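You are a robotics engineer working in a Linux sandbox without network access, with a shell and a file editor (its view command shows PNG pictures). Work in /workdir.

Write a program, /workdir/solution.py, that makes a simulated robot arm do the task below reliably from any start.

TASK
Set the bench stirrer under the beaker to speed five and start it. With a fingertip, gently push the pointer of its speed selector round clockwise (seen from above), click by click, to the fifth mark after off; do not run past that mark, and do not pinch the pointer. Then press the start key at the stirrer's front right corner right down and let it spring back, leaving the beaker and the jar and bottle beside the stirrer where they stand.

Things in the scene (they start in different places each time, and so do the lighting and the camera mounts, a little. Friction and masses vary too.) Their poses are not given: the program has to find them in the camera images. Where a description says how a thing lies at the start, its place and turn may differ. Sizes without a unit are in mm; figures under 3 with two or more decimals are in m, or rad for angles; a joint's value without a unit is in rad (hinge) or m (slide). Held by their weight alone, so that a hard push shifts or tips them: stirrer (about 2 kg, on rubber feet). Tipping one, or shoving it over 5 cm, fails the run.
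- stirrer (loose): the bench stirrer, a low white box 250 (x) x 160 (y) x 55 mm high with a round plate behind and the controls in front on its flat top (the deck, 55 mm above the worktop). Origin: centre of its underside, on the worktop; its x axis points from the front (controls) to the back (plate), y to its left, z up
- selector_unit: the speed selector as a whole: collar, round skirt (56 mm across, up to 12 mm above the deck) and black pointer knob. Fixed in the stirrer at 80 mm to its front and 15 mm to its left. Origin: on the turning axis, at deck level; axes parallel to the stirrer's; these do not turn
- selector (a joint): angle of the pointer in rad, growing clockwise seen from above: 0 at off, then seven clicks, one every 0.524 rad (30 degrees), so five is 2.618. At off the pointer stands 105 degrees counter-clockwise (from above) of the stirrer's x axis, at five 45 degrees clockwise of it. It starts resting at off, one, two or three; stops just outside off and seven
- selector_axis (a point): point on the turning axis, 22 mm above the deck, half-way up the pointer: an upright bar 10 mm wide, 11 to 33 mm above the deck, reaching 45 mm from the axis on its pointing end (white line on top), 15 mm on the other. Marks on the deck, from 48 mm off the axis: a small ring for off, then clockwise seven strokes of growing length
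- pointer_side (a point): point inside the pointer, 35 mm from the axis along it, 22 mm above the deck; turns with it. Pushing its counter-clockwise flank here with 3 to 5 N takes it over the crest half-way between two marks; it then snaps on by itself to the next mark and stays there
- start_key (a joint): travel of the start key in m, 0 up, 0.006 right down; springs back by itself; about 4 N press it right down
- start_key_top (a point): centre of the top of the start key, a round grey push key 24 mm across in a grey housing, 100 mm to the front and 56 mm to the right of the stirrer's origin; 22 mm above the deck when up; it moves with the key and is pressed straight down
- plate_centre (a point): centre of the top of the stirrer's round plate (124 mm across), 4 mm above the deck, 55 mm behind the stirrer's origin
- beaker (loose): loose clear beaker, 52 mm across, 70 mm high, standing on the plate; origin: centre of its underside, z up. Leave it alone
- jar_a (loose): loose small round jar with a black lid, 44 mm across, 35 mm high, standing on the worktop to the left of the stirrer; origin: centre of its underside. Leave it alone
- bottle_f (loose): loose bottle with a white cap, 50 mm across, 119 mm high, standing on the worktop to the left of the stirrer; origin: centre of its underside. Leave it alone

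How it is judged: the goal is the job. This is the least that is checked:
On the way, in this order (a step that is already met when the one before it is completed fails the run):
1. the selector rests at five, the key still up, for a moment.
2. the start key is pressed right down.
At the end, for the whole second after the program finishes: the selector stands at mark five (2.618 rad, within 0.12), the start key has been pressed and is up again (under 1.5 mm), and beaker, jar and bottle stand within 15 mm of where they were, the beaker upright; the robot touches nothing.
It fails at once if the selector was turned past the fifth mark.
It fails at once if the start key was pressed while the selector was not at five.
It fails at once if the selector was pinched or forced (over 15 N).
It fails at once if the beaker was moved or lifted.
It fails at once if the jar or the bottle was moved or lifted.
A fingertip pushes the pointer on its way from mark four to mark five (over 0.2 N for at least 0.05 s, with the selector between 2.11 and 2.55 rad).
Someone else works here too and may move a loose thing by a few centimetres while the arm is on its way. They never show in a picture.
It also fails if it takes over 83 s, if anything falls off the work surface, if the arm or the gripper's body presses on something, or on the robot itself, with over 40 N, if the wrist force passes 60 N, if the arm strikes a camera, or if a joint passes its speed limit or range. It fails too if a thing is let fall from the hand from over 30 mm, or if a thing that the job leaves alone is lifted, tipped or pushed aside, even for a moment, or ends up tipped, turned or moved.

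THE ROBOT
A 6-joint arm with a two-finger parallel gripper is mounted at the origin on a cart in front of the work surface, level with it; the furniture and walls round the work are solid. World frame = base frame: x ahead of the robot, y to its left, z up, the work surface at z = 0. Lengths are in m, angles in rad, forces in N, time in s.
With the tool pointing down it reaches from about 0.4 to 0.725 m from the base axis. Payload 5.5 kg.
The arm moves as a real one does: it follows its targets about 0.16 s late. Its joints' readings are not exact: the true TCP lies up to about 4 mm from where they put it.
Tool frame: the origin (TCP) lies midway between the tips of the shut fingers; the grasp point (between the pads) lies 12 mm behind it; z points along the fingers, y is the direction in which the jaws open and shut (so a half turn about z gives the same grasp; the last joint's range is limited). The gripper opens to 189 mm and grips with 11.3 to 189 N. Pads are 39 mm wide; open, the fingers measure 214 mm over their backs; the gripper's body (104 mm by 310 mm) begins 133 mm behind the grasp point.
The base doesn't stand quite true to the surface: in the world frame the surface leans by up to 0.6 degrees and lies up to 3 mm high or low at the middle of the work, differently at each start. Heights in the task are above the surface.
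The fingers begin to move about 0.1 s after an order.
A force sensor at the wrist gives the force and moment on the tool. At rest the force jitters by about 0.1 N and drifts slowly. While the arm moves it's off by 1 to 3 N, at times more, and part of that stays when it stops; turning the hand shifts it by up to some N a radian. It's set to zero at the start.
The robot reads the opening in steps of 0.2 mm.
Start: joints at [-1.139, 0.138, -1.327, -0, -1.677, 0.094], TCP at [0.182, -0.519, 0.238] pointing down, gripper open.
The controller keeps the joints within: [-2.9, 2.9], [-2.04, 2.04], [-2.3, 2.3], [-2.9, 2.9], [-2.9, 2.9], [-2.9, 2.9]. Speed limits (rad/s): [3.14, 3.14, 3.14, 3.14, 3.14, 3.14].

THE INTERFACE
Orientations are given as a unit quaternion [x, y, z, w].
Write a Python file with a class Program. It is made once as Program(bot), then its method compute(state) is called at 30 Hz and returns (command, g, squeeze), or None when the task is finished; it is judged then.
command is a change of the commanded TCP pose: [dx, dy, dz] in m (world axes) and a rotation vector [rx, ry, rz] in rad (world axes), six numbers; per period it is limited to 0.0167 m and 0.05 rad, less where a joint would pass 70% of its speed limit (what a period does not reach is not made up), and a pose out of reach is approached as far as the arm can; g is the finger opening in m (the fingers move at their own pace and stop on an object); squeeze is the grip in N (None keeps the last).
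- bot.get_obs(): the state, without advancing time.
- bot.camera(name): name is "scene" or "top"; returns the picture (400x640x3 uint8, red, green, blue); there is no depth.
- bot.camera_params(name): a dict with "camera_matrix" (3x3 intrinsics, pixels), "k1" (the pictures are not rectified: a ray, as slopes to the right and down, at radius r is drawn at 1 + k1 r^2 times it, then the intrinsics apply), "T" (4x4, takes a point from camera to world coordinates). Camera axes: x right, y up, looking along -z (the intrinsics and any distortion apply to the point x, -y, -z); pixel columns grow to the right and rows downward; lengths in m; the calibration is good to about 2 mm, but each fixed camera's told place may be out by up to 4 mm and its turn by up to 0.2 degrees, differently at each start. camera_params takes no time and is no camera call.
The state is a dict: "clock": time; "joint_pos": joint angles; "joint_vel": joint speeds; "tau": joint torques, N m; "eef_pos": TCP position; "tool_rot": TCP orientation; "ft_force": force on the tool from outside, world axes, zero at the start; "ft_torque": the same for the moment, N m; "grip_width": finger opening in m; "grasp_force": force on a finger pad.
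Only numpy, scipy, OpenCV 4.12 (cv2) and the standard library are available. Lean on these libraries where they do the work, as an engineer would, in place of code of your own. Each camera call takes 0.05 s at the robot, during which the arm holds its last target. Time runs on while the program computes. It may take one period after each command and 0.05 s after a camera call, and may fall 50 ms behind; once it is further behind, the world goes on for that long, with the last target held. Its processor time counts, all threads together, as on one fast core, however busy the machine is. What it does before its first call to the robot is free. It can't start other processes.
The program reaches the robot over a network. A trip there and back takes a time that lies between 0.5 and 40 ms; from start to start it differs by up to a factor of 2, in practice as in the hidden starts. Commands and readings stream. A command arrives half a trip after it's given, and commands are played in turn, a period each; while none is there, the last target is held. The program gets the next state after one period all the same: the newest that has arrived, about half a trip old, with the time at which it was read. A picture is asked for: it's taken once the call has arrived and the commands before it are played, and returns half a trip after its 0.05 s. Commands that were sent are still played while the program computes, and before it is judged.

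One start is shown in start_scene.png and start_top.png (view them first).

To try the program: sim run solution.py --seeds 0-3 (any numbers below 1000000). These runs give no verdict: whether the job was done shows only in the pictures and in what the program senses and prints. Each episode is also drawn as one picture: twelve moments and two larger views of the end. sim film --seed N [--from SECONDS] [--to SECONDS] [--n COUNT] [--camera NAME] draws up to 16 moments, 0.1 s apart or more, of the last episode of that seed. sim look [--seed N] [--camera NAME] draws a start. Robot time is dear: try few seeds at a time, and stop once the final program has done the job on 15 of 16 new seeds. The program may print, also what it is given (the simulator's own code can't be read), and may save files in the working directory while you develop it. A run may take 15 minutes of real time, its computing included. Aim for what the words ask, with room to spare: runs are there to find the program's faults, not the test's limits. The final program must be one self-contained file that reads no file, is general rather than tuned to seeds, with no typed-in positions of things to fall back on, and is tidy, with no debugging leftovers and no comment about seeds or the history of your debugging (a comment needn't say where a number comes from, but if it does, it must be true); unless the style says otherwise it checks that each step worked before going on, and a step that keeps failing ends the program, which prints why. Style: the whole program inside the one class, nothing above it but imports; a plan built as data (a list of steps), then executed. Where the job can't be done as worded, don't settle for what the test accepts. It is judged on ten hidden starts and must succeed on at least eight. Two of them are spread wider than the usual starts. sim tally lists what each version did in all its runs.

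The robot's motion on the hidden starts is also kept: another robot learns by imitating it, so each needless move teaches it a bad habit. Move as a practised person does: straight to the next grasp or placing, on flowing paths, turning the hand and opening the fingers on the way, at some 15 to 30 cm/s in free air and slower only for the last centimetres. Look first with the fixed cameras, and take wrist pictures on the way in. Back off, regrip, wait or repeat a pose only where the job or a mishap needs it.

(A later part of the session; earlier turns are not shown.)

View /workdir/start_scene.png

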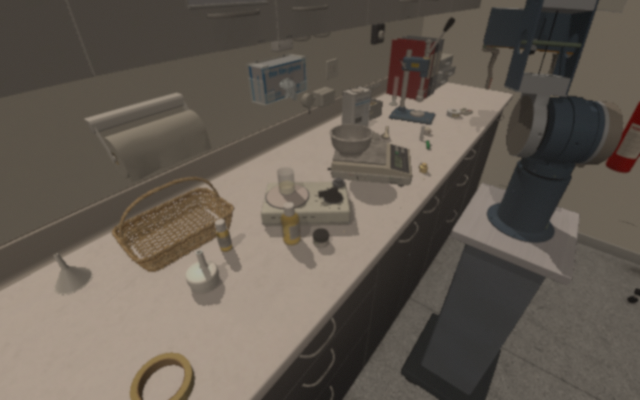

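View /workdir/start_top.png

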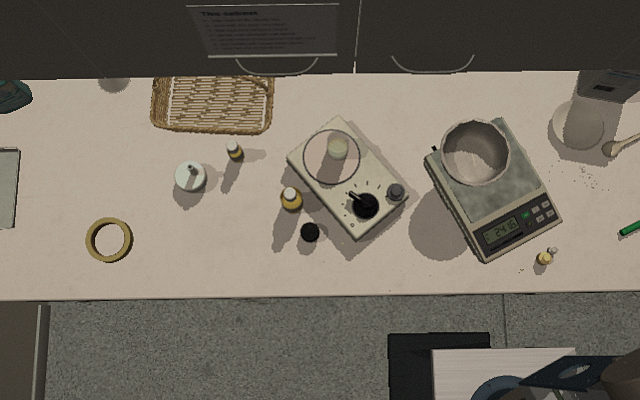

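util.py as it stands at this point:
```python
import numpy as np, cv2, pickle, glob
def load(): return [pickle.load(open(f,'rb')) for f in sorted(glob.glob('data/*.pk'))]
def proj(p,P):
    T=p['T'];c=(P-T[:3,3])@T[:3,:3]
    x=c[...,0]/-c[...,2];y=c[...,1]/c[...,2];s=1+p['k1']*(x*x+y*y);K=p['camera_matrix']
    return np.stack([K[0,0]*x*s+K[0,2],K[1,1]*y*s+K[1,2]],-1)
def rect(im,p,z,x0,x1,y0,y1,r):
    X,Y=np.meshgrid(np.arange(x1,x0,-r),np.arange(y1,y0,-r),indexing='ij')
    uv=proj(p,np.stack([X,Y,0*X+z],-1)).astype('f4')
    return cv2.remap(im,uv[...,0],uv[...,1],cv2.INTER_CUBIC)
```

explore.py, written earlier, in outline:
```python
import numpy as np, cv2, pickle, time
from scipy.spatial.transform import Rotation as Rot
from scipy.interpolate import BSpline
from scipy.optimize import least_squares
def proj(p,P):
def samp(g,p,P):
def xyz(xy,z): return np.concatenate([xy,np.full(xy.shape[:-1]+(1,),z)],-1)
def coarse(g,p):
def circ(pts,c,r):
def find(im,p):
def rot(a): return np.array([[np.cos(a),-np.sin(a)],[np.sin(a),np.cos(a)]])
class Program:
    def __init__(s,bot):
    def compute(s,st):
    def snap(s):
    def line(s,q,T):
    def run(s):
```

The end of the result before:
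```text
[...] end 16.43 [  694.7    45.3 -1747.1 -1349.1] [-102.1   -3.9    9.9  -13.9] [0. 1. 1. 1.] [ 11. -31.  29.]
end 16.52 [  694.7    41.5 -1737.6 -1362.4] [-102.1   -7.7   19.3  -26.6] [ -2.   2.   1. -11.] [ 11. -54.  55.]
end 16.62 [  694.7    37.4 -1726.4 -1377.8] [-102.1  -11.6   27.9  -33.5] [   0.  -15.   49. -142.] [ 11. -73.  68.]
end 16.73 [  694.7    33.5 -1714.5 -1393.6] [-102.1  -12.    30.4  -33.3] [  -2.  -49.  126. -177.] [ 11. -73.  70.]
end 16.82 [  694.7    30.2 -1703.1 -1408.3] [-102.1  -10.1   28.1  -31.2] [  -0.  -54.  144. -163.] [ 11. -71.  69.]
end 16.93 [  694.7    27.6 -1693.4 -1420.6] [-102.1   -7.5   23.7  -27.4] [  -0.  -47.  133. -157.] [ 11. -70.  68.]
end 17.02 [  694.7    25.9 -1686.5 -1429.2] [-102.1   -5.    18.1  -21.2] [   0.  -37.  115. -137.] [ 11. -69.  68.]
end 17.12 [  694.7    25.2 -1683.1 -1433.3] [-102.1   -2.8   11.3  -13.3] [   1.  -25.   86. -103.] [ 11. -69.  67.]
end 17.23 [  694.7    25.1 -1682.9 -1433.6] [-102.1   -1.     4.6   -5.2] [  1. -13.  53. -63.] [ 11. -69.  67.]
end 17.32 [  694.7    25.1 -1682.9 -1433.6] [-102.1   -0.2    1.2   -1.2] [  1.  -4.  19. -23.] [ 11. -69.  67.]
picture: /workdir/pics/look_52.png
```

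```bash
cd /workdir; cat > bot.py <<'E'
from util import *
import explore as E
p=load()[1]['top_p'];ims=[]
for i in range(13,53):
    im=cv2.imread('pics/look_%d.png'%i)
    k,yaw,sel=E.find(im[...,::-1].copy(),p);print(i+87,k.round(3),np.degrees([yaw,sel]).round())
    G=np.stack(np.meshgrid(np.arange(.22,-.08,-.0012),np.arange(.18,-.11,-.0012),indexing='ij'),-1)
    a=E.samp(im,p,E.xyz(k+G@E.rot(yaw).T,.07))[:250,:240].copy()
    cv2.circle(a,(150,183),int(77/1.2),(0,0,255),1);ims.append(a)
cv2.imwrite('m.png',np.vstack([np.hstack(ims[i:i+8]) for i in range(0,40,8)]))
E
python3 bot.py
```

View /workdir/m.png

```text
100 [0.464 0.468] [-26.  61.]
101 [0.417 0.36 ] [-0. 32.]
102 [0.378 0.4  ] [ 9. 16.]
103 [0.349 0.359] [16.  1.]
104 [0.459 0.364] [-6. 32.]
105 [0.45  0.332] [ 5. 61.]
106 [0.448 0.287] [24. 33.]
107 [0.413 0.298] [ 4. 32.]
108 [0.512 0.408] [-25.  32.]
109 [0.414 0.322] [-2. 17.]
110 [0.407 0.445] [ 3. 62.]
111 [0.451 0.392] [-5. 61.]
112 [0.372 0.376] [-29.  89.]
113 [0.365 0.43 ] [-1. 91.]
114 [0.481 0.354] [-7.  2.]
115 [0.443 0.302] [30. 92.]
116 [0.408 0.325] [25. 61.]
117 [0.474 0.404] [-18.  31.]
118 [0.431 0.458] [-13.  61.]
119 [0.509 0.449] [-17.  21.]
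120 [0.469 0.408] [22.  0.]
121 [0.447 0.391] [ 9. 34.]
122 [0.47  0.458] [-17.  61.]
123 [0.466 0.406] [ 8. 32.]
124 [0.43  0.327] [-2. 62.]
125 [0.439 0.418] [4. 0.]
126 [0.404 0.46 ] [22. 73.]
127 [0.395 0.304] [38. 41.]
128 [0.429 0.426] [29.  0.]
129 [0.464 0.312] [40. 31.]
130 [0.471 0.387] [-14.  32.]
131 [0.493 0.313] [-7.  2.]
132 [0.472 0.358] [-3. 33.]
133 [0.491 0.363] [21. 33.]
134 [0.411 0.285] [21. 44.]
135 [0.406 0.329] [10. 61.]
136 [0.451 0.339] [12. 31.]
137 [0.424 0.31 ] [24. 31.]
138 [0.404 0.339] [ 7. 92.]
139 [0.368 0.46 ] [-18.  90.]
```

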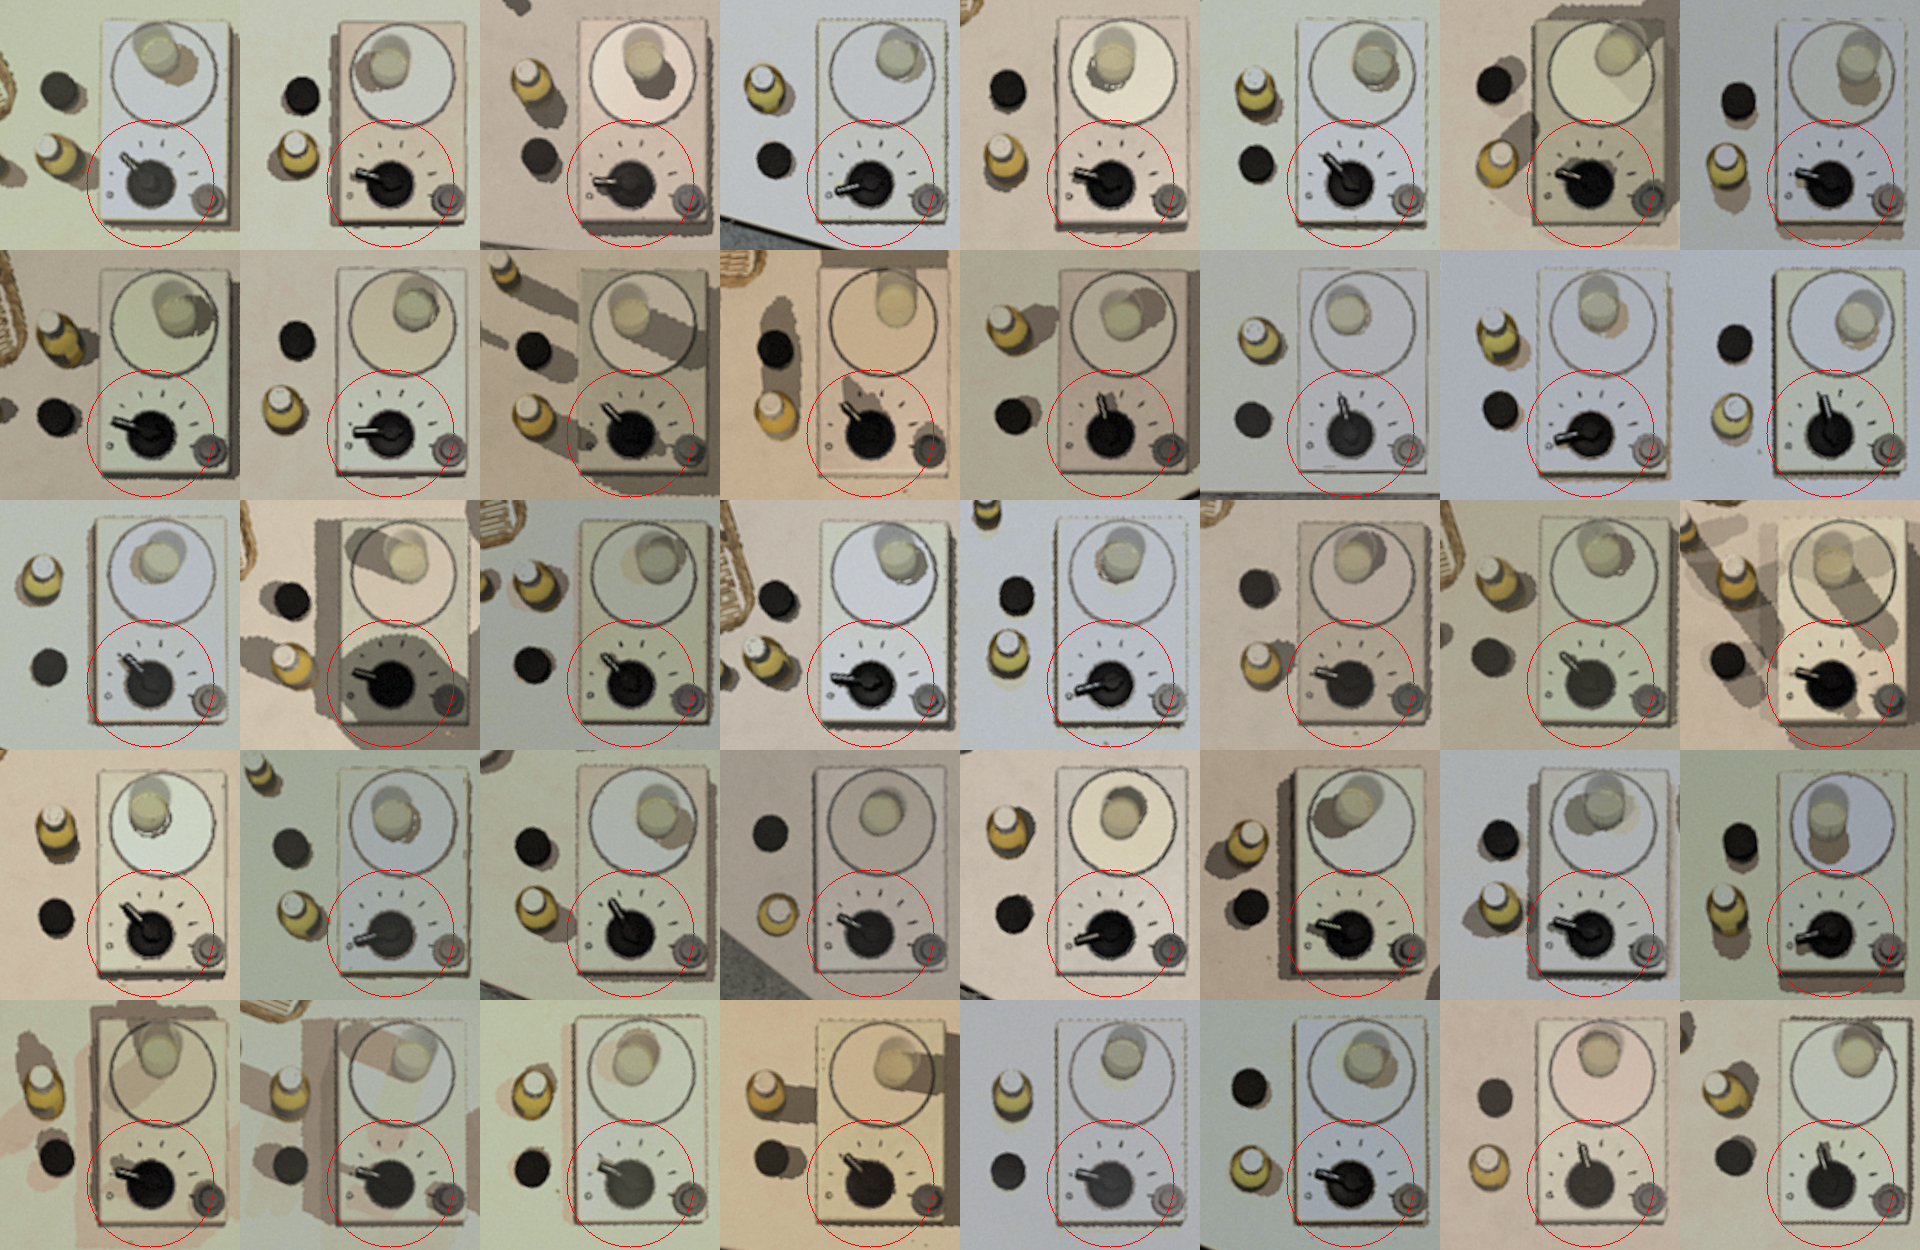

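```bash
cd /workdir; python3 -c "
from util import *
d=load()[1]
s=np.mean(d['scene'],0);t=np.mean(d['top'],0)
g=lambda a:cv2.resize((255*(a/255)**.55).astype('u1'),None,fx=2.5,fy=2.5,interpolation=cv2.INTER_CUBIC)[...,::-1]
cv2.imwrite('m.png',np.vstack([g(s)[:700],g(t)[:700]]))"
```

View /workdir/m.png

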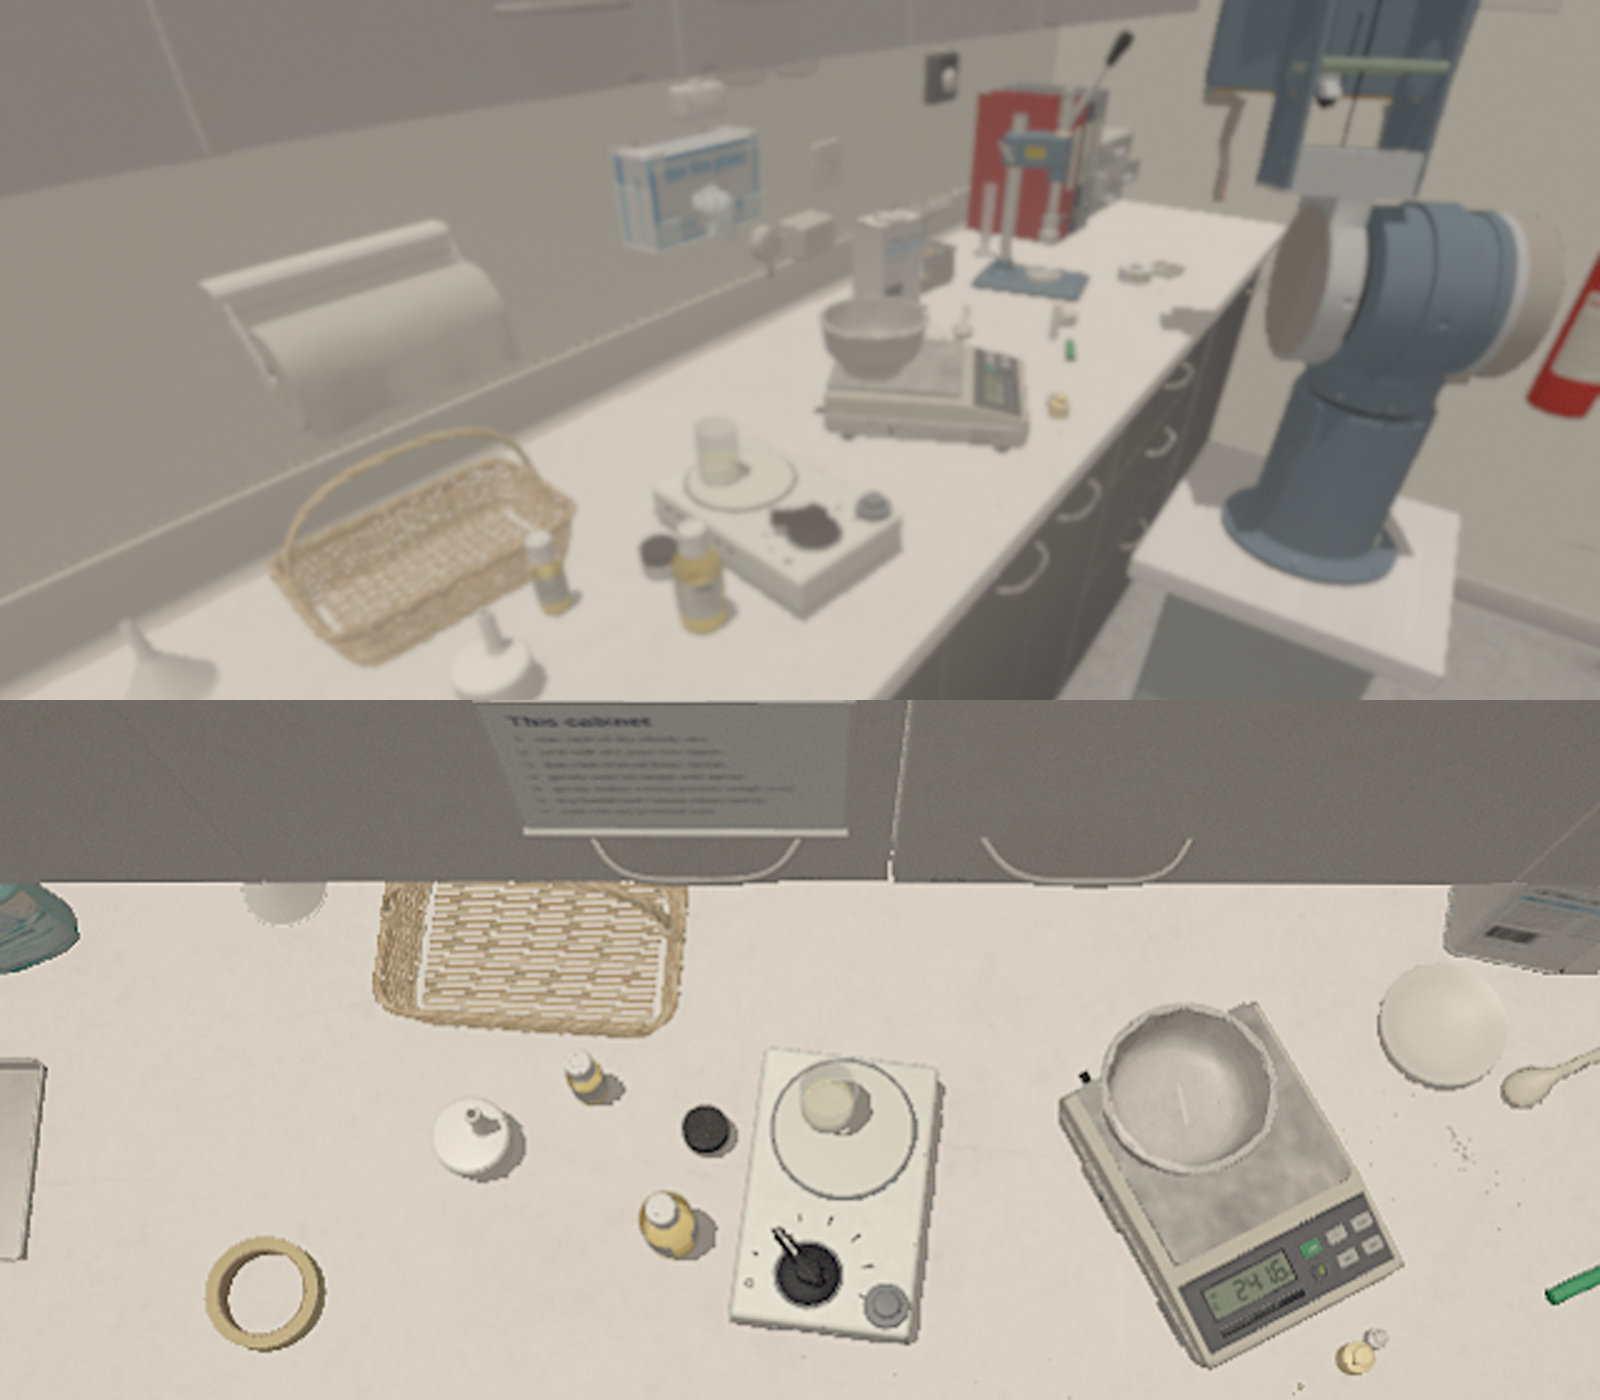

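```bash
cd /workdir; python3 -c "
from util import *
from scipy.optimize import least_squares
d=load()[1]
def tri(s,t):
    f=least_squares(lambda P:np.r_[proj(d['scene_p'],P)-np.array(s)/2.5,proj(d['top_p'],P)-(np.array(t)-[0,700])/2.5],[.5,.3,.2]);print(f.x.round(3),f.fun.round(1))
tri((682,78),(890,882));tri((873,315),(1187,1087));tri((693,528),(661,1210));tri((565,8),(695,878))"
```

```text
[0.603 0.334 0.469] [-2.  -0.3  1.   1. ]
[0.556 0.074 0.16 ] [-1.6 -0.2  0.5  0.8]
[0.462 0.514 0.118] [-1.5 -0.2  0.9  1. ]
[0.583 0.457 0.532] [ 2.7  0.4 -1.7 -1.4]
```

```bash
cd /workdir; python3 -c "
from util import *
d=pickle.load(open(sorted(glob.glob('logs/*.pk'))[0],'rb'));p=d['P']['top'];ims=[];sc=[]
for j in(-4,-3,-1):
    tag,st,t,s=d['I'][j];c=st['eef_pos']+[0,0,.474];print(c)
    a=rect(t,p,c[2],c[0]-.2,c[0]+.2,c[1]-.2,c[1]+.2,.0006)[:660,:660,::-1].copy()
    for k in range(-4,5):
        v=int(333+k*50/.6);cv2.line(a,(v,0),(v,660),(0,255,255*(k==0)));cv2.line(a,(0,v),(660,v),(0,255,255*(k==0)))
    ims.append(a)
    s=cv2.resize((255*(s/255)**.6).astype('u1')[:220,230:450,::-1],None,fx=3,fy=3,interpolation=cv2.INTER_CUBIC)
    for h in(0,.145,.25,.35,.474):
        u=(proj(d['P']['scene'],st['eef_pos']+[0,0,h])-[230,0])*3;cv2.circle(s,tuple(u.astype(int).tolist()),4,(0,0,255),-1)
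    sc.append(s)
cv2.imwrite('m.png',np.vstack([np.hstack(ims),np.hstack(sc)]))
"
```

View /workdir/m.png

```text
[0.42641616 0.44039204 0.55056697]
[0.46229303 0.37374625 0.54917892]
[0.38917738 0.32422266 0.59468653]
```

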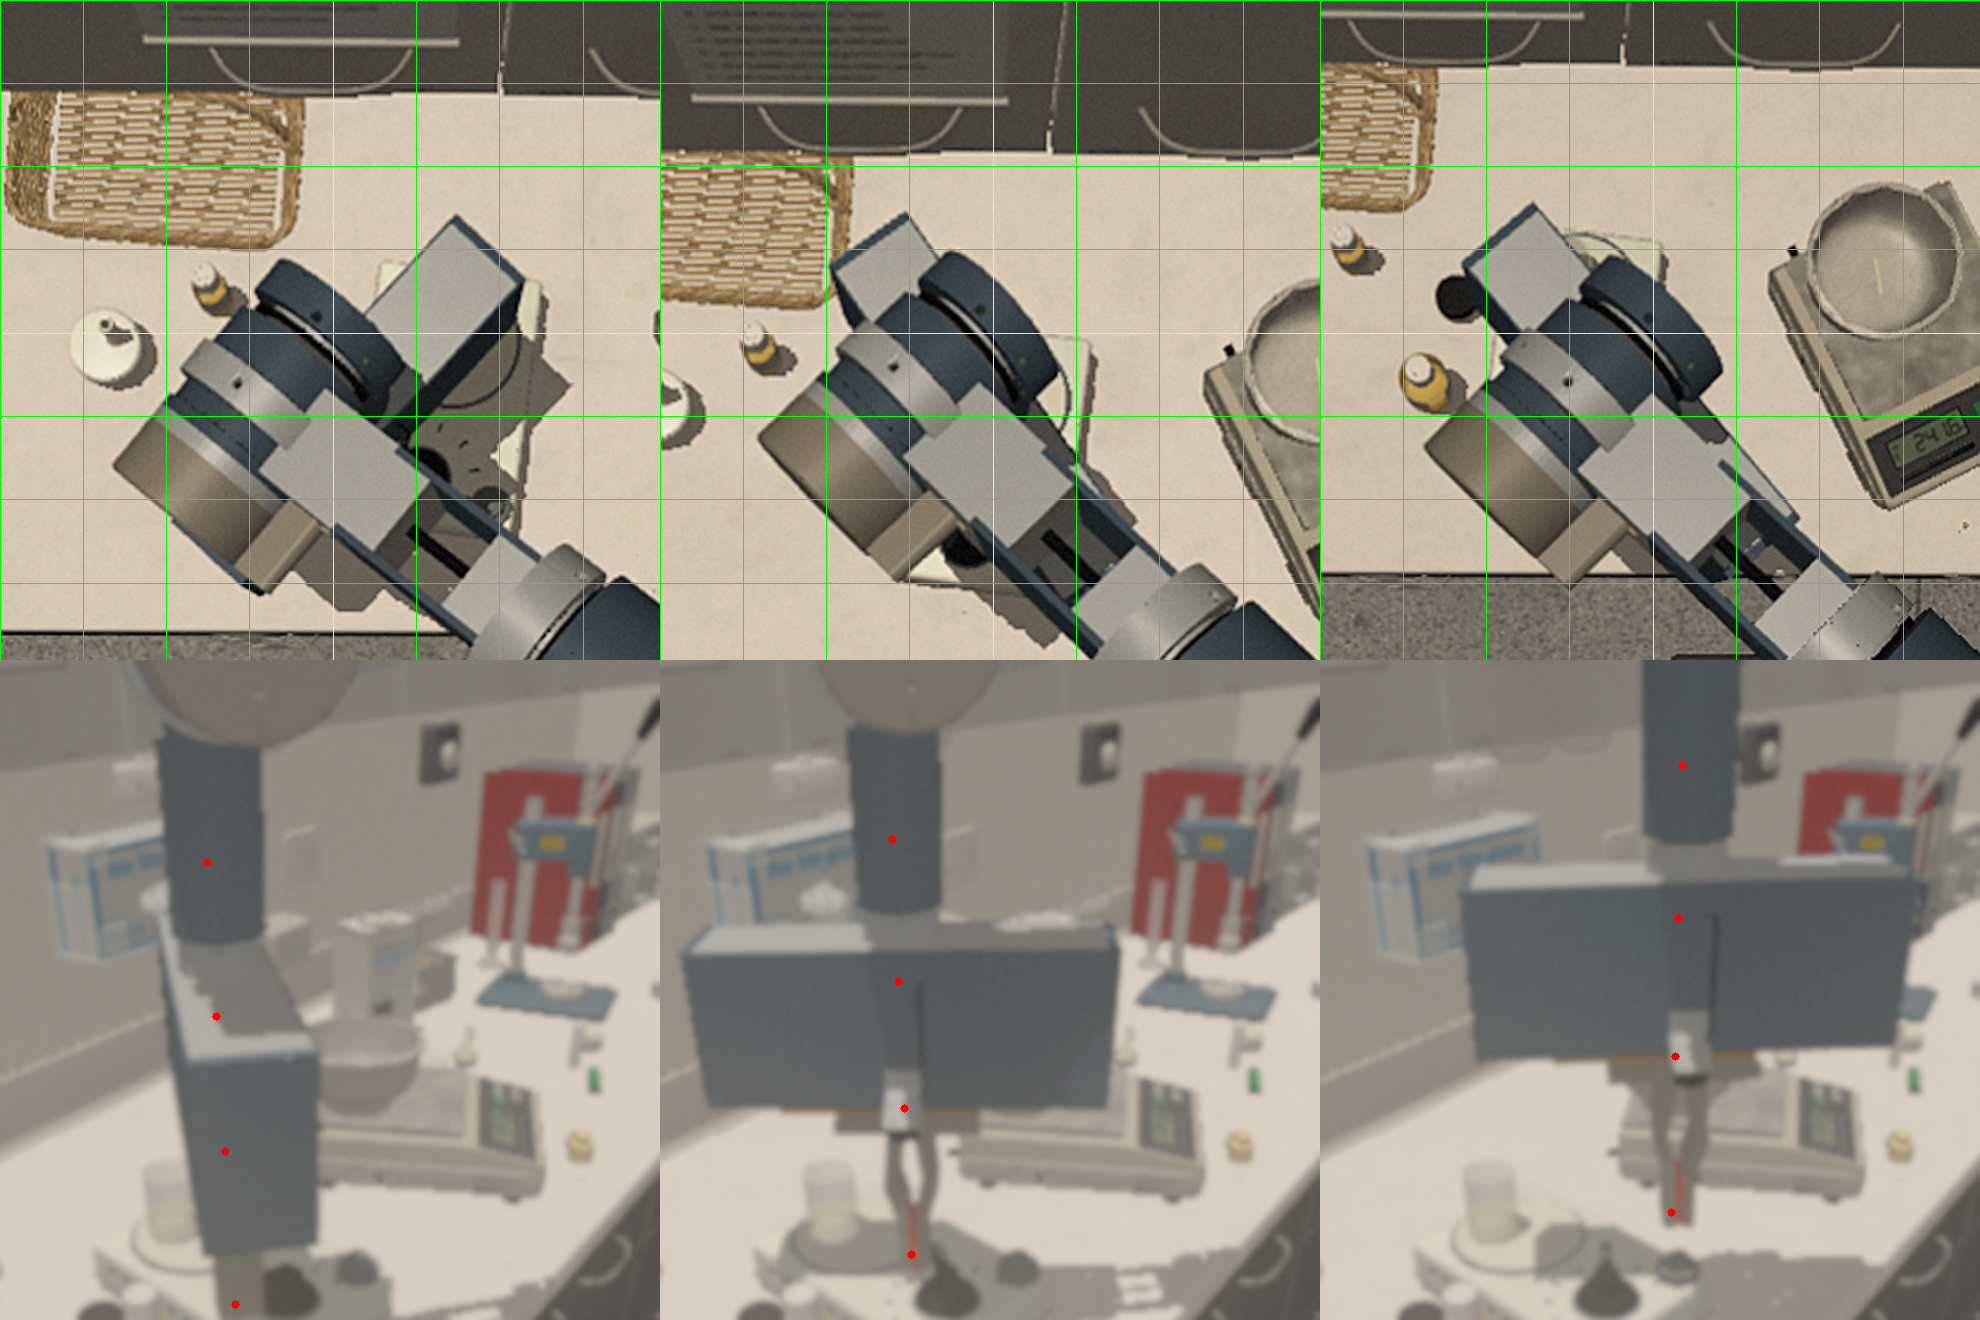

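```bash
cd /workdir; cat > solution.py <<'E'
from collections import deque

import cv2
import numpy as np
from scipy.interpolate import BSpline
from scipy.optimize import least_squares
from scipy.spatial.transform import Rotation


class Program:
    """Sets the bench stirrer to speed five with a fingertip and presses its start key.

    The top camera finds the stirrer and reads its pointer. The back of one shut finger
    walks the pointer round, and the wrist sensor feels each click and the key's end stop.

    A hand pose is [x, y, z, yaw, lean]: the fingers point down, leaning back towards the
    robot by `lean`. Each step of the plan is a generator that yields one pose per period
    and returns None if it worked, or else the reason why it did not.
    """

    DT = 1 / 30
    ATTEMPTS = 3

    # The stirrer. Places are relative to the selector's axis, heights to the deck.
    DECK = 0.055
    PLATE = np.array([0.135, -0.015])
    KEY = np.array([-0.020, -0.071])
    RIM_RADIUS = 0.064
    SKIRT_RADIUS = 0.028
    HOUSING_RADIUS = 0.020
    KEY_TOP = 0.022
    POINTER_TOP = 0.033
    POINTER_CORNER = np.array([0.045, 0.005])
    OFF_BEARING = np.radians(105)
    CLICK = np.radians(30)
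    SNAP = np.radians(18)           # past a mark, where the pointer leaves the finger
    MARK = 5

    # The push.
    FINGER_BACK = 0.0125            # from the TCP to the back of a shut finger
    SENSOR_ARM = 0.24               # from the wrist sensor to the fingertip
    PUSH_HEIGHT = 0.022
    RAKE = np.radians(7)            # finger against pointer, so that it bears on the far end
    RUN_UP = np.radians(22)

    # The way there: close to the base, and low enough to pass under the wall cabinet.
    SWING_RADIUS = 0.43
    SWING_HEIGHT = 0.165
    WRIST_LENGTH = 0.474
    WRIST_X_LIMIT = 0.50            # keeps the wrist off the cabinet's handles
    VIEW_DISTANCE = 0.29            # any nearer, the arm hides the stirrer from the top camera

    def __init__(self, bot):
        self.bot = bot
        self.cameras = {name: bot.camera_params(name) for name in ("top", "scene")}
        self.plan = [
            {"name": "find the stirrer", "do": self.find_stirrer},
            {"name": "reach behind the pointer", "do": self.reach_pointer, "unless": self.speed_is_set},
            {"name": "turn the pointer to five", "do": self.turn_pointer, "unless": self.speed_is_set},
            {"name": "reach the start key", "do": self.reach_key},
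            {"name": "press the start key", "do": self.press_key},
            {"name": "let the key go", "do": self.release_key},
        ]
        self.steps = self.execute()
        self.state = None
        self.pose = None
        self.rotation = None
        self.home_azimuth = None
        self.forces = deque(maxlen=6)
        self.moments = deque(maxlen=6)
        self.axis = None
        self.heading = None
        self.selector = None
        self.scene_patch = None
        self.push_height = self.PUSH_HEIGHT

    # ------------------------------------------------------------------ running the plan

    def compute(self, state):
        self.state = state
        tool = Rotation.from_quat(state["tool_rot"])
        self.forces.append(state["ft_force"])
        self.moments.append(tool.inv().apply(state["ft_torque"]))
        if self.pose is None:
            self.pose = np.r_[state["eef_pos"], self.yaw_of(tool), 0.0]
            self.rotation = tool
            self.home_azimuth = np.arctan2(self.pose[1], self.pose[0])
        pose = next(self.steps, None)
        if pose is None:
            return None
        rotation = Rotation.from_euler("xzy", [np.pi, pose[3], -pose[4]])
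        command = np.r_[pose[:3] - self.pose[:3], (rotation * self.rotation.inv()).as_rotvec()]
        self.pose, self.rotation = pose, rotation
        return command, 0.0, 20.0

    def execute(self):
        for attempt in range(self.ATTEMPTS):
            for step in self.plan:
                if "unless" in step and step["unless"]():
                    continue
                problem = yield from step["do"]()
                if problem:
                    print(f"Could not {step['name']}: {problem}.")
                    break
            else:
                print("The stirrer is set to five and started.")
                return
            yield from self.clear_view()
        print(f"Giving up after {self.ATTEMPTS} attempts.")

    def speed_is_set(self):
        return abs(self.selector - self.MARK * self.CLICK) < 0.1

    # ------------------------------------------------------------------------- the steps

    def find_stirrer(self):
        if not self.look():
            yield from self.hold(0.3)
            return "the top camera does not show it"
        if self.selector > self.MARK * self.CLICK + 0.1:
            return "its pointer already stands past five"

    def reach_pointer(self):
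        """Swing over and come down behind the pointer, watching that the stirrer stays put."""
        goal = self.push_pose(self.selector - self.RUN_UP)
        path = self.swing_to(goal)
        look_again = self.distance_to_selector() > self.VIEW_DISTANCE + 0.1
        glanced = False
        rest = None
        for i in range(len(path)):
            yield path[i]
            above_goal = self.pose[2] - goal[2]
            if look_again and self.distance_to_selector() < self.VIEW_DISTANCE:
                look_again = False
                if self.look(near=self.axis):
                    shift = self.push_pose(self.selector - self.RUN_UP) - goal
                    path += np.outer(self.ease((np.arange(len(path)) - i) * self.DT / 0.9), shift)
                    goal += shift
            elif not glanced and above_goal < 0.055:
                glanced = True
                if not self.still_in_place():
                    return "the stirrer has been moved"
            elif above_goal < 0.025:
                rest = np.median(self.forces, axis=0) if rest is None else rest
                if self.forces[-1][2] - rest[2] > 5.0:
                    self.push_height += 0.004
                    return "the finger landed on something"

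    def turn_pointer(self):
        """Walk the finger round the axis until the pointer is felt to snap on to five.

        A click is a rise and fall of the push. Where it falls tells which mark the pointer
        went to, and how far the arm's reckoning of the angle is out (`offset`).
        """
        angle = self.selector - self.RUN_UP
        rest = np.median(self.moments, axis=0)
        trim = np.array([0.0, 0.0, 0.0025, 0.0, 0.0])   # joint friction lets the tip sag on an arc
        last_snap = self.selector
        touched_at = None
        offset = speed = time = waited = 0.0
        while waited < 0.5:
            moment = self.moments[-1] - rest
            push = moment[0] / self.SENSOR_ARM
            felt, stray = self.felt_angle()
            if np.hypot(*moment[:2]) / self.SENSOR_ARM > 11.0:
                return "it resists too much"
            if touched_at is None:
                if push > 1.2:
                    touched_at = felt
                elif abs(push) < 0.4:
                    rest = rest + 0.1 * moment
            elif push < 0.55:
                if felt - touched_at > np.radians(8):
                    passed = round((felt - offset - self.SNAP) / self.CLICK)
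                    offset = felt - self.SNAP - passed * self.CLICK
                    last_snap = felt
                    self.selector = (passed + 1) * self.CLICK
                    if passed + 1 >= self.MARK:
                        return None if self.speed_is_set() else "it ran past five"
                touched_at = None
            if touched_at is None and felt - last_snap > np.radians(55):
                self.push_height -= 0.004
                return "the finger does not feel it"

            to_final_snap = (self.MARK - 1) * self.CLICK + self.SNAP + offset - angle
            wanted = np.radians(40 if to_final_snap > np.radians(6) else 20)
            if to_final_snap < -np.radians(13):
                wanted = 0.0
                waited += self.DT
            speed += np.clip(wanted - speed, -np.radians(5), np.radians(5))
            angle += speed * self.DT
            time += self.DT
            if time > 0.3:
                trim[:3] = np.clip(trim[:3] - 2.0 * self.DT * stray, -0.007, 0.007)
            yield self.push_pose(angle) + trim * self.ease(time / 0.2)
        return "it did not click on to five"

    def reach_key(self):
        """Hop over the pointer, or swing in from afar, to just above the key."""
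        key = self.on_deck(self.KEY)
        goal = np.r_[key, self.DECK + self.KEY_TOP + 0.007, self.pose[3], self.lean_for(key[0])]
        if self.distance_to_selector() > 0.1:
            yield from self.swing_to(goal, end_speed=0.02)
            return
        top = self.DECK + self.POINTER_TOP + 0.025
        yield from self.path_through(
            [self.at_height(self.pose, top - 0.018), self.at_height(self.pose, top),
             self.at_height(goal, top), self.at_height(goal, top - 0.014), goal],
            speed=0.18, end_speed=0.02)

    def press_key(self):
        """Press until the key's soft spring gives way to its hard end stop."""
        rest = np.median(self.forces, axis=0)[2]
        touched_at = self.state["eef_pos"][2]
        while self.pose[2] > self.DECK + self.KEY_TOP - 0.022:
            force = self.forces[-1][2] - rest
            height = self.state["eef_pos"][2]
            if force < 1.0:
                touched_at = height
            elif force > 7.0:
                return None if touched_at - height > 0.0035 else "it does not give way"
            speed = 0.02 if force < 1.0 else 0.006
            yield self.at_height(self.pose, self.pose[2] - speed * self.DT)
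        return "the finger did not meet it"

    def release_key(self):
        pressed = self.forces[-1][2]
        yield from self.path_through([self.at_height(self.pose, self.pose[2] + 0.05)], speed=0.15)
        yield from self.hold(0.2)
        if pressed - np.median(self.forces, axis=0)[2] < 4.0:
            return "the finger is not free"

    def clear_view(self):
        """After a mishap, rise and swing back until the top camera sees the stirrer again."""
        if self.axis is None or self.distance_to_selector() > self.VIEW_DISTANCE:
            return
        azimuth = np.arctan2(self.axis[1], self.axis[0])
        azimuth += 0.7 * np.sign(self.home_azimuth - azimuth)
        aside = np.r_[self.SWING_RADIUS * self.unit(azimuth), self.SWING_HEIGHT, self.pose[3], 0.0]
        rise = [self.at_height(self.pose, self.pose[2] + share * (self.SWING_HEIGHT - self.pose[2]))
                for share in (0.5, 1.0)]
        yield from self.path_through(rise + [aside])
        yield from self.hold(0.2)

    # -------------------------------------------------------------------------- geometry

    @staticmethod
    def unit(bearing):
        return np.stack([np.cos(bearing), np.sin(bearing)], axis=-1)

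    @classmethod
    def turned(cls, vector, bearing):
        return vector[0] * cls.unit(bearing) + vector[1] * cls.unit(bearing + np.pi / 2)

    @staticmethod
    def yaw_of(rotation):
        x_axis = rotation.apply([1.0, 0.0, 0.0])
        return np.arctan2(x_axis[1], x_axis[0])

    @staticmethod
    def at_height(pose, z):
        return np.r_[pose[:2], z, pose[3:]]

    @staticmethod
    def ease(share):
        share = np.clip(share, 0.0, 1.0)
        return share * share * (3 - 2 * share)

    def on_deck(self, place):
        return self.axis + self.turned(place, self.heading)

    def distance_to_selector(self):
        return np.linalg.norm(self.pose[:2] - self.axis)

    def lean_for(self, x):
        return np.arcsin(np.clip((x - self.WRIST_X_LIMIT) / self.WRIST_LENGTH, 0.0, 0.25))

    def push_pose(self, angle):
        """The hand pose in which a finger's back touches the pointer at this selector angle."""
        bearing = self.heading + self.OFF_BEARING - angle
        yaw = bearing - self.RAKE
        tip = self.axis + self.turned(self.POINTER_CORNER, bearing) + self.turned([0, self.FINGER_BACK], yaw)
        lean = self.lean_for(self.axis[0] + np.linalg.norm(tip - self.axis))
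        return np.r_[tip, self.DECK + self.push_height, yaw, lean]

    def felt_angle(self):
        """The selector angle that the finger has really reached, and its stray from the arc."""
        lag = self.yaw_of(Rotation.from_quat(self.state["tool_rot"])) - self.yaw_of(self.rotation)
        yaw = self.pose[3] + (lag + np.pi) % (2 * np.pi) - np.pi
        angle = self.heading + self.OFF_BEARING - self.RAKE - yaw
        stray = self.state["eef_pos"] - self.push_pose(angle)[:3]
        return angle + stray[:2] @ self.unit(yaw - np.pi / 2) / self.POINTER_CORNER[0], stray

    # ---------------------------------------------------------------------------- motion

    def hold(self, seconds):
        for _ in range(round(seconds / self.DT)):
            yield self.pose

    def swing_to(self, goal, end_speed=0.0):
        """A path round the base that curves down on to the goal from above."""
        start, end = (np.arctan2(p[1], p[0]) for p in (self.pose, goal))
        count = int(abs(end - start) / 0.4)
        corners = []
        for share in np.arange(1, count) / count:
            corner = self.pose + share * (goal - self.pose)
            corner[:2] = (self.SWING_RADIUS + 0.015) * self.unit(start + share * (end - start))
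            corner[2] = self.pose[2] + min(1.0, 1.7 * share) * (self.SWING_HEIGHT - self.pose[2])
            corners.append(corner)
        corners += [self.at_height(goal, self.SWING_HEIGHT), self.at_height(goal, goal[2] + 0.055),
                    self.at_height(goal, goal[2] + 0.025), goal]
        return self.path_through(corners, end_speed=end_speed, braking=0.12)

    def path_through(self, corners, speed=0.28, end_speed=0.0, braking=0.25):
        """One pose per period along a spline that rounds the corners and ends at the last."""
        points = np.array([self.pose, *corners])
        degree = min(3, len(corners))
        knots = np.r_[np.zeros(degree), np.linspace(0, 1, len(points) - degree + 1), np.ones(degree)]
        curve = BSpline(knots, points, degree)(np.linspace(0, 1, 400))
        strides = np.diff(curve, axis=0) * [1, 1, 1, 0.1, 0.1]
        lengths = np.linalg.norm(strides, axis=1) + 1e-9
        along = np.cumsum(lengths) - lengths / 2
        left = lengths.sum() - along
        gentle = 0.03
        stopping = braking * np.minimum(left, gentle) + 0.4 * np.maximum(left - gentle, 0)
        speeds = np.minimum(speed, np.sqrt(np.minimum(2 * 0.6 * along, end_speed ** 2 + 2 * stopping)))
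        times = np.r_[0, np.cumsum(lengths / speeds)]
        ticks = np.linspace(0, times[-1], int(times[-1] / self.DT) + 2)[1:]
        return np.column_stack([np.interp(ticks, times, column) for column in curve.T])

    # ---------------------------------------------------------------------------- vision

    def picture(self, camera):
        """Take a picture; return a function that gives its brightness at places over the deck."""
        grey = cv2.cvtColor(self.bot.camera(camera), cv2.COLOR_RGB2GRAY).astype(np.float32)
        params = self.cameras[camera]
        mount, intrinsics = np.asarray(params["T"]), np.asarray(params["camera_matrix"])

        def brightness(places, height):
            origin = (np.array([0, 0, self.DECK + height]) - mount[:3, 3]) @ mount[:3, :3]
            ray = places @ mount[:2, :3] + origin
            right, down = -ray[..., 0] / ray[..., 2], ray[..., 1] / ray[..., 2]
            warp = 1 + params["k1"] * (right ** 2 + down ** 2)
            column = intrinsics[0, 0] * right * warp + intrinsics[0, 2]
            row = intrinsics[1, 1] * down * warp + intrinsics[1, 2]
            return cv2.remap(grey, column.astype(np.float32), row.astype(np.float32),
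                             cv2.INTER_LINEAR, borderMode=cv2.BORDER_REPLICATE)
        return brightness

    @staticmethod
    def grid(centre, half_size, cell):
        steps = np.arange(-round(half_size / cell), round(half_size / cell) + 1) * cell
        return np.stack(np.meshgrid(steps, steps, indexing="ij"), axis=-1) + centre

    def look(self, near=None):
        """Measure the stirrer's pose and pointer from above. True if it was found."""
        top = self.picture("top")
        if near is None:
            mount = np.asarray(self.cameras["top"]["T"])
            centre, half_size = mount[:2, 3] - mount[:2, 2] * mount[2, 3] / mount[2, 2], 0.45
        else:
            centre, half_size = near + self.turned(self.PLATE, self.heading) / 2, 0.2
        for plate, axis in self.candidates(top, centre, half_size):
            found = self.measure(top, plate, axis)
            if found:
                moved = near is None or np.linalg.norm(found[0] - near) > 0.002
                self.axis, self.heading, self.selector = found
                if moved:
                    self.scene_patch = self.selector_from_side(0.036)
                return True
        return False

    def candidates(self, top, centre, half_size):
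        """Rough places of plate and selector: a thin dark rim, and two dark discs before it."""
        cell = 0.0025
        places = self.grid(centre, half_size, cell)
        shade = np.log(top(places, 0.005) + 10)
        radius = np.linalg.norm(self.grid(0.0, 0.075, cell), axis=-1)

        def contrast(image, inside, around):
            return cv2.filter2D(image, -1, inside / inside.sum() - around / around.sum())

        lines = np.minimum(cv2.morphologyEx(shade, cv2.MORPH_BLACKHAT, np.ones((5, 5))), 0.4)
        off_rim = abs(radius - self.RIM_RADIUS)
        rim = contrast(lines, off_rim < 0.002, abs(off_rim - 0.007) < 0.002)
        skirt, housing = (contrast(-shade, radius < r - 0.002, abs(radius - r - 0.007) < 0.004)
                          for r in (self.SKIRT_RADIUS, self.HOUSING_RADIUS))

        def score(image, points):
            index = np.clip(np.round((points - places[0, 0]) / cell).astype(int), 0, len(places) - 1)
            return image[index[:, 0], index[:, 1]]

        headings = np.radians(np.arange(-180, 180))
        for _ in range(3):
            plate = places[np.unravel_index(rim.argmax(), rim.shape)]
            axes = plate - self.turned(self.PLATE, headings)
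            fit = score(skirt, axes) + score(housing, axes + self.turned(self.KEY, headings))
            yield plate, axes[fit.argmax()]
            rim[np.linalg.norm(places - plate, axis=-1) < 0.02] = 0

    def measure(self, top, plate, axis):
        """Refine a candidate to (axis, heading, selector angle); None if it is no stirrer."""
        plate, _, rim_scatter = self.fit_circle(top, plate, self.RIM_RADIUS, 0.002, np.negative)
        axis, skirt, skirt_scatter = self.fit_circle(top, axis, self.SKIRT_RADIUS, 0.010,
                                                     lambda shade: np.gradient(shade, axis=1))
        span = plate - axis
        if (abs(np.linalg.norm(span) - np.linalg.norm(self.PLATE)) > 0.004
                or abs(skirt - self.SKIRT_RADIUS) > 0.0035 or max(rim_scatter, skirt_scatter) > 0.0015):
            return None
        heading = np.arctan2(span[1], span[0]) - np.arctan2(self.PLATE[1], self.PLATE[0])

        angles = np.radians(np.arange(-10, 220))
        bearings = (heading + self.OFF_BEARING - angles)[:, None]
        line = axis + self.unit(bearings) * np.linspace(0.020, 0.042, 23)[:, None]
        white, left, right = (top(line + side * self.unit(bearings + np.pi / 2), self.POINTER_TOP)
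                              for side in (0.0, 0.0032, -0.0032))
        stripe = np.log((white + 10) / (np.maximum(left, right) + 10)).mean(axis=1)
        if stripe.max() < 0.15:
            return None
        return axis, heading, angles[stripe.argmax()]

    def fit_circle(self, top, centre, radius, height, response):
        """Fit a circle to the strongest response along its spokes: centre, radius, scatter."""
        spokes = self.unit(np.radians(np.arange(0, 360, 5)))
        radii = radius + np.linspace(-0.008, 0.008, 41)
        shade = np.log(top(centre + spokes[:, None] * radii[:, None], height) + 10)
        shade = cv2.GaussianBlur(shade, (13, 1), 2)
        points_mm = 1000 * spokes * radii[response(shade).argmax(axis=1), None]
        fit = least_squares(lambda c: np.linalg.norm(points_mm - c[:2], axis=1) - c[2],
                            [0.0, 0.0, 1000 * radius], loss="cauchy", f_scale=0.5, xtol=1e-4)
        return centre + fit.x[:2] / 1000, fit.x[2] / 1000, np.median(abs(fit.fun)) / 1000

    def selector_from_side(self, half_size):
        """The selector's dark outline in the scene camera, with shadows clipped away."""
        scene = self.picture("scene")
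        black, white = np.percentile(scene(self.grid(self.axis, 0.05, 0.002), 0.012), [10, 80])
        return np.minimum(scene(self.grid(self.axis, half_size, 0.002), 0.012), black + 0.4 * (white - black))

    def still_in_place(self):
        """Whether the scene camera, which sees under the arm, shows the selector unmoved."""
        match = cv2.matchTemplate(self.selector_from_side(0.060), self.scene_patch, cv2.TM_CCOEFF_NORMED)
        _, likeness, _, best = cv2.minMaxLoc(match)
        shift = 0.002 * np.linalg.norm(np.array(best) - len(match) // 2)
        return likeness > 0.5 and shift < 0.007
E
cat > devtail.py <<'E'

import pickle as _pk, time as _t
_Base=Program
class Program(_Base):
    def __init__(s,bot):
        s.L=[];s.I=[];s.tag=''
        class B:
            def camera(_,n):
                im=bot.camera(n);s.I.append((n,s.state,im));return im
            camera_params=staticmethod(bot.camera_params)
        super().__init__(B())
        def wrap(f):
            def g():
                s.tag=f.__name__;print(' %s t=%.2f'%(s.tag,s.state['clock']));return (yield from f())
            return g
        for st in s.plan: st['do']=wrap(st['do'])
    def look(s,near=None):
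        r=super().look(near);print('  look',r,'t=%.2f'%s.state['clock'],s.axis.round(4),np.degrees([s.heading,s.selector]).round(1));return r
    def still_in_place(s):
        f=cv2.minMaxLoc
        def g(m):
            r=f(m);print('  scene %.2f'%r[1],r[3],s.state['eef_pos'].round(3));return r
        cv2.minMaxLoc=g
        r=super().still_in_place();cv2.minMaxLoc=f;return r
    def compute(s,st):
        r=super().compute(st)
        fa=s.felt_angle() if s.tag=='turn_pointer' else None
        s.L.append((s.tag,s.pose.copy(),st,s.moments[-1],fa,s.selector))
        if r is None:
            s.I.append(('end',st,s.bot.camera('scene')))
            _pk.dump(dict(L=s.L,I=s.I,P=s.cameras,f=(s.axis,s.heading)),open('/workdir/logs/%.4f_%.4f.pk'%tuple(s.axis),'wb'))
        return r
E
cat > off.py <<'E'
from util import *
import time,solution
class B:
    def __init__(s,d): s.d=d
    def camera(s,n): return s.d[n][0]
    def camera_params(s,n): return s.d[n+'_p']
D=load()
cv2.setNumThreads(1)
for i in range(13,53): D.append(dict(D[1],top=[cv2.imread('pics/look_%d.png'%i)[...,::-1].copy()]))
D.append(dict(D[1],top=[cv2.imread('start_top.png')[...,::-1].copy()]))
for d in D:
    p=solution.Program(B(d));t=time.process_time();a=p.look();t1=time.process_time();b=a and p.look(p.axis);t2=time.process_time()
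    print(a,b,a and p.still_in_place(),a and p.axis.round(4),a and np.degrees([p.heading,p.selector]).round(1),round(t1-t,3),round(t2-t1,3))
E
OMP_NUM_THREADS=1 python3 off.py
```

```text
Traceback (most recent call last):
  File "/workdir/off.py", line 13, in <module>
    print(a,b,a and p.still_in_place(),a and p.axis.round(4),a and np.degrees([p.heading,p.selector]).round(1),round(t1-t,3),round(t2-t1,3))
                    ~~~~~~~~~~~~~~~~^^
  File "/workdir/solution.py", line 441, in still_in_place
    match = cv2.matchTemplate(self.selector_from_side(0.060), self.scene_patch, cv2.TM_CCOEFF_NORMED)
cv2.error: OpenCV(4.12.0) /io/opencv/modules/imgproc/src/templmatch.cpp:1168: error: (-215:Assertion failed) (depth == CV_8U || depth == CV_32F) && type == _templ.type() && _img.dims() <= 2 in function 'matchTemplate'
```

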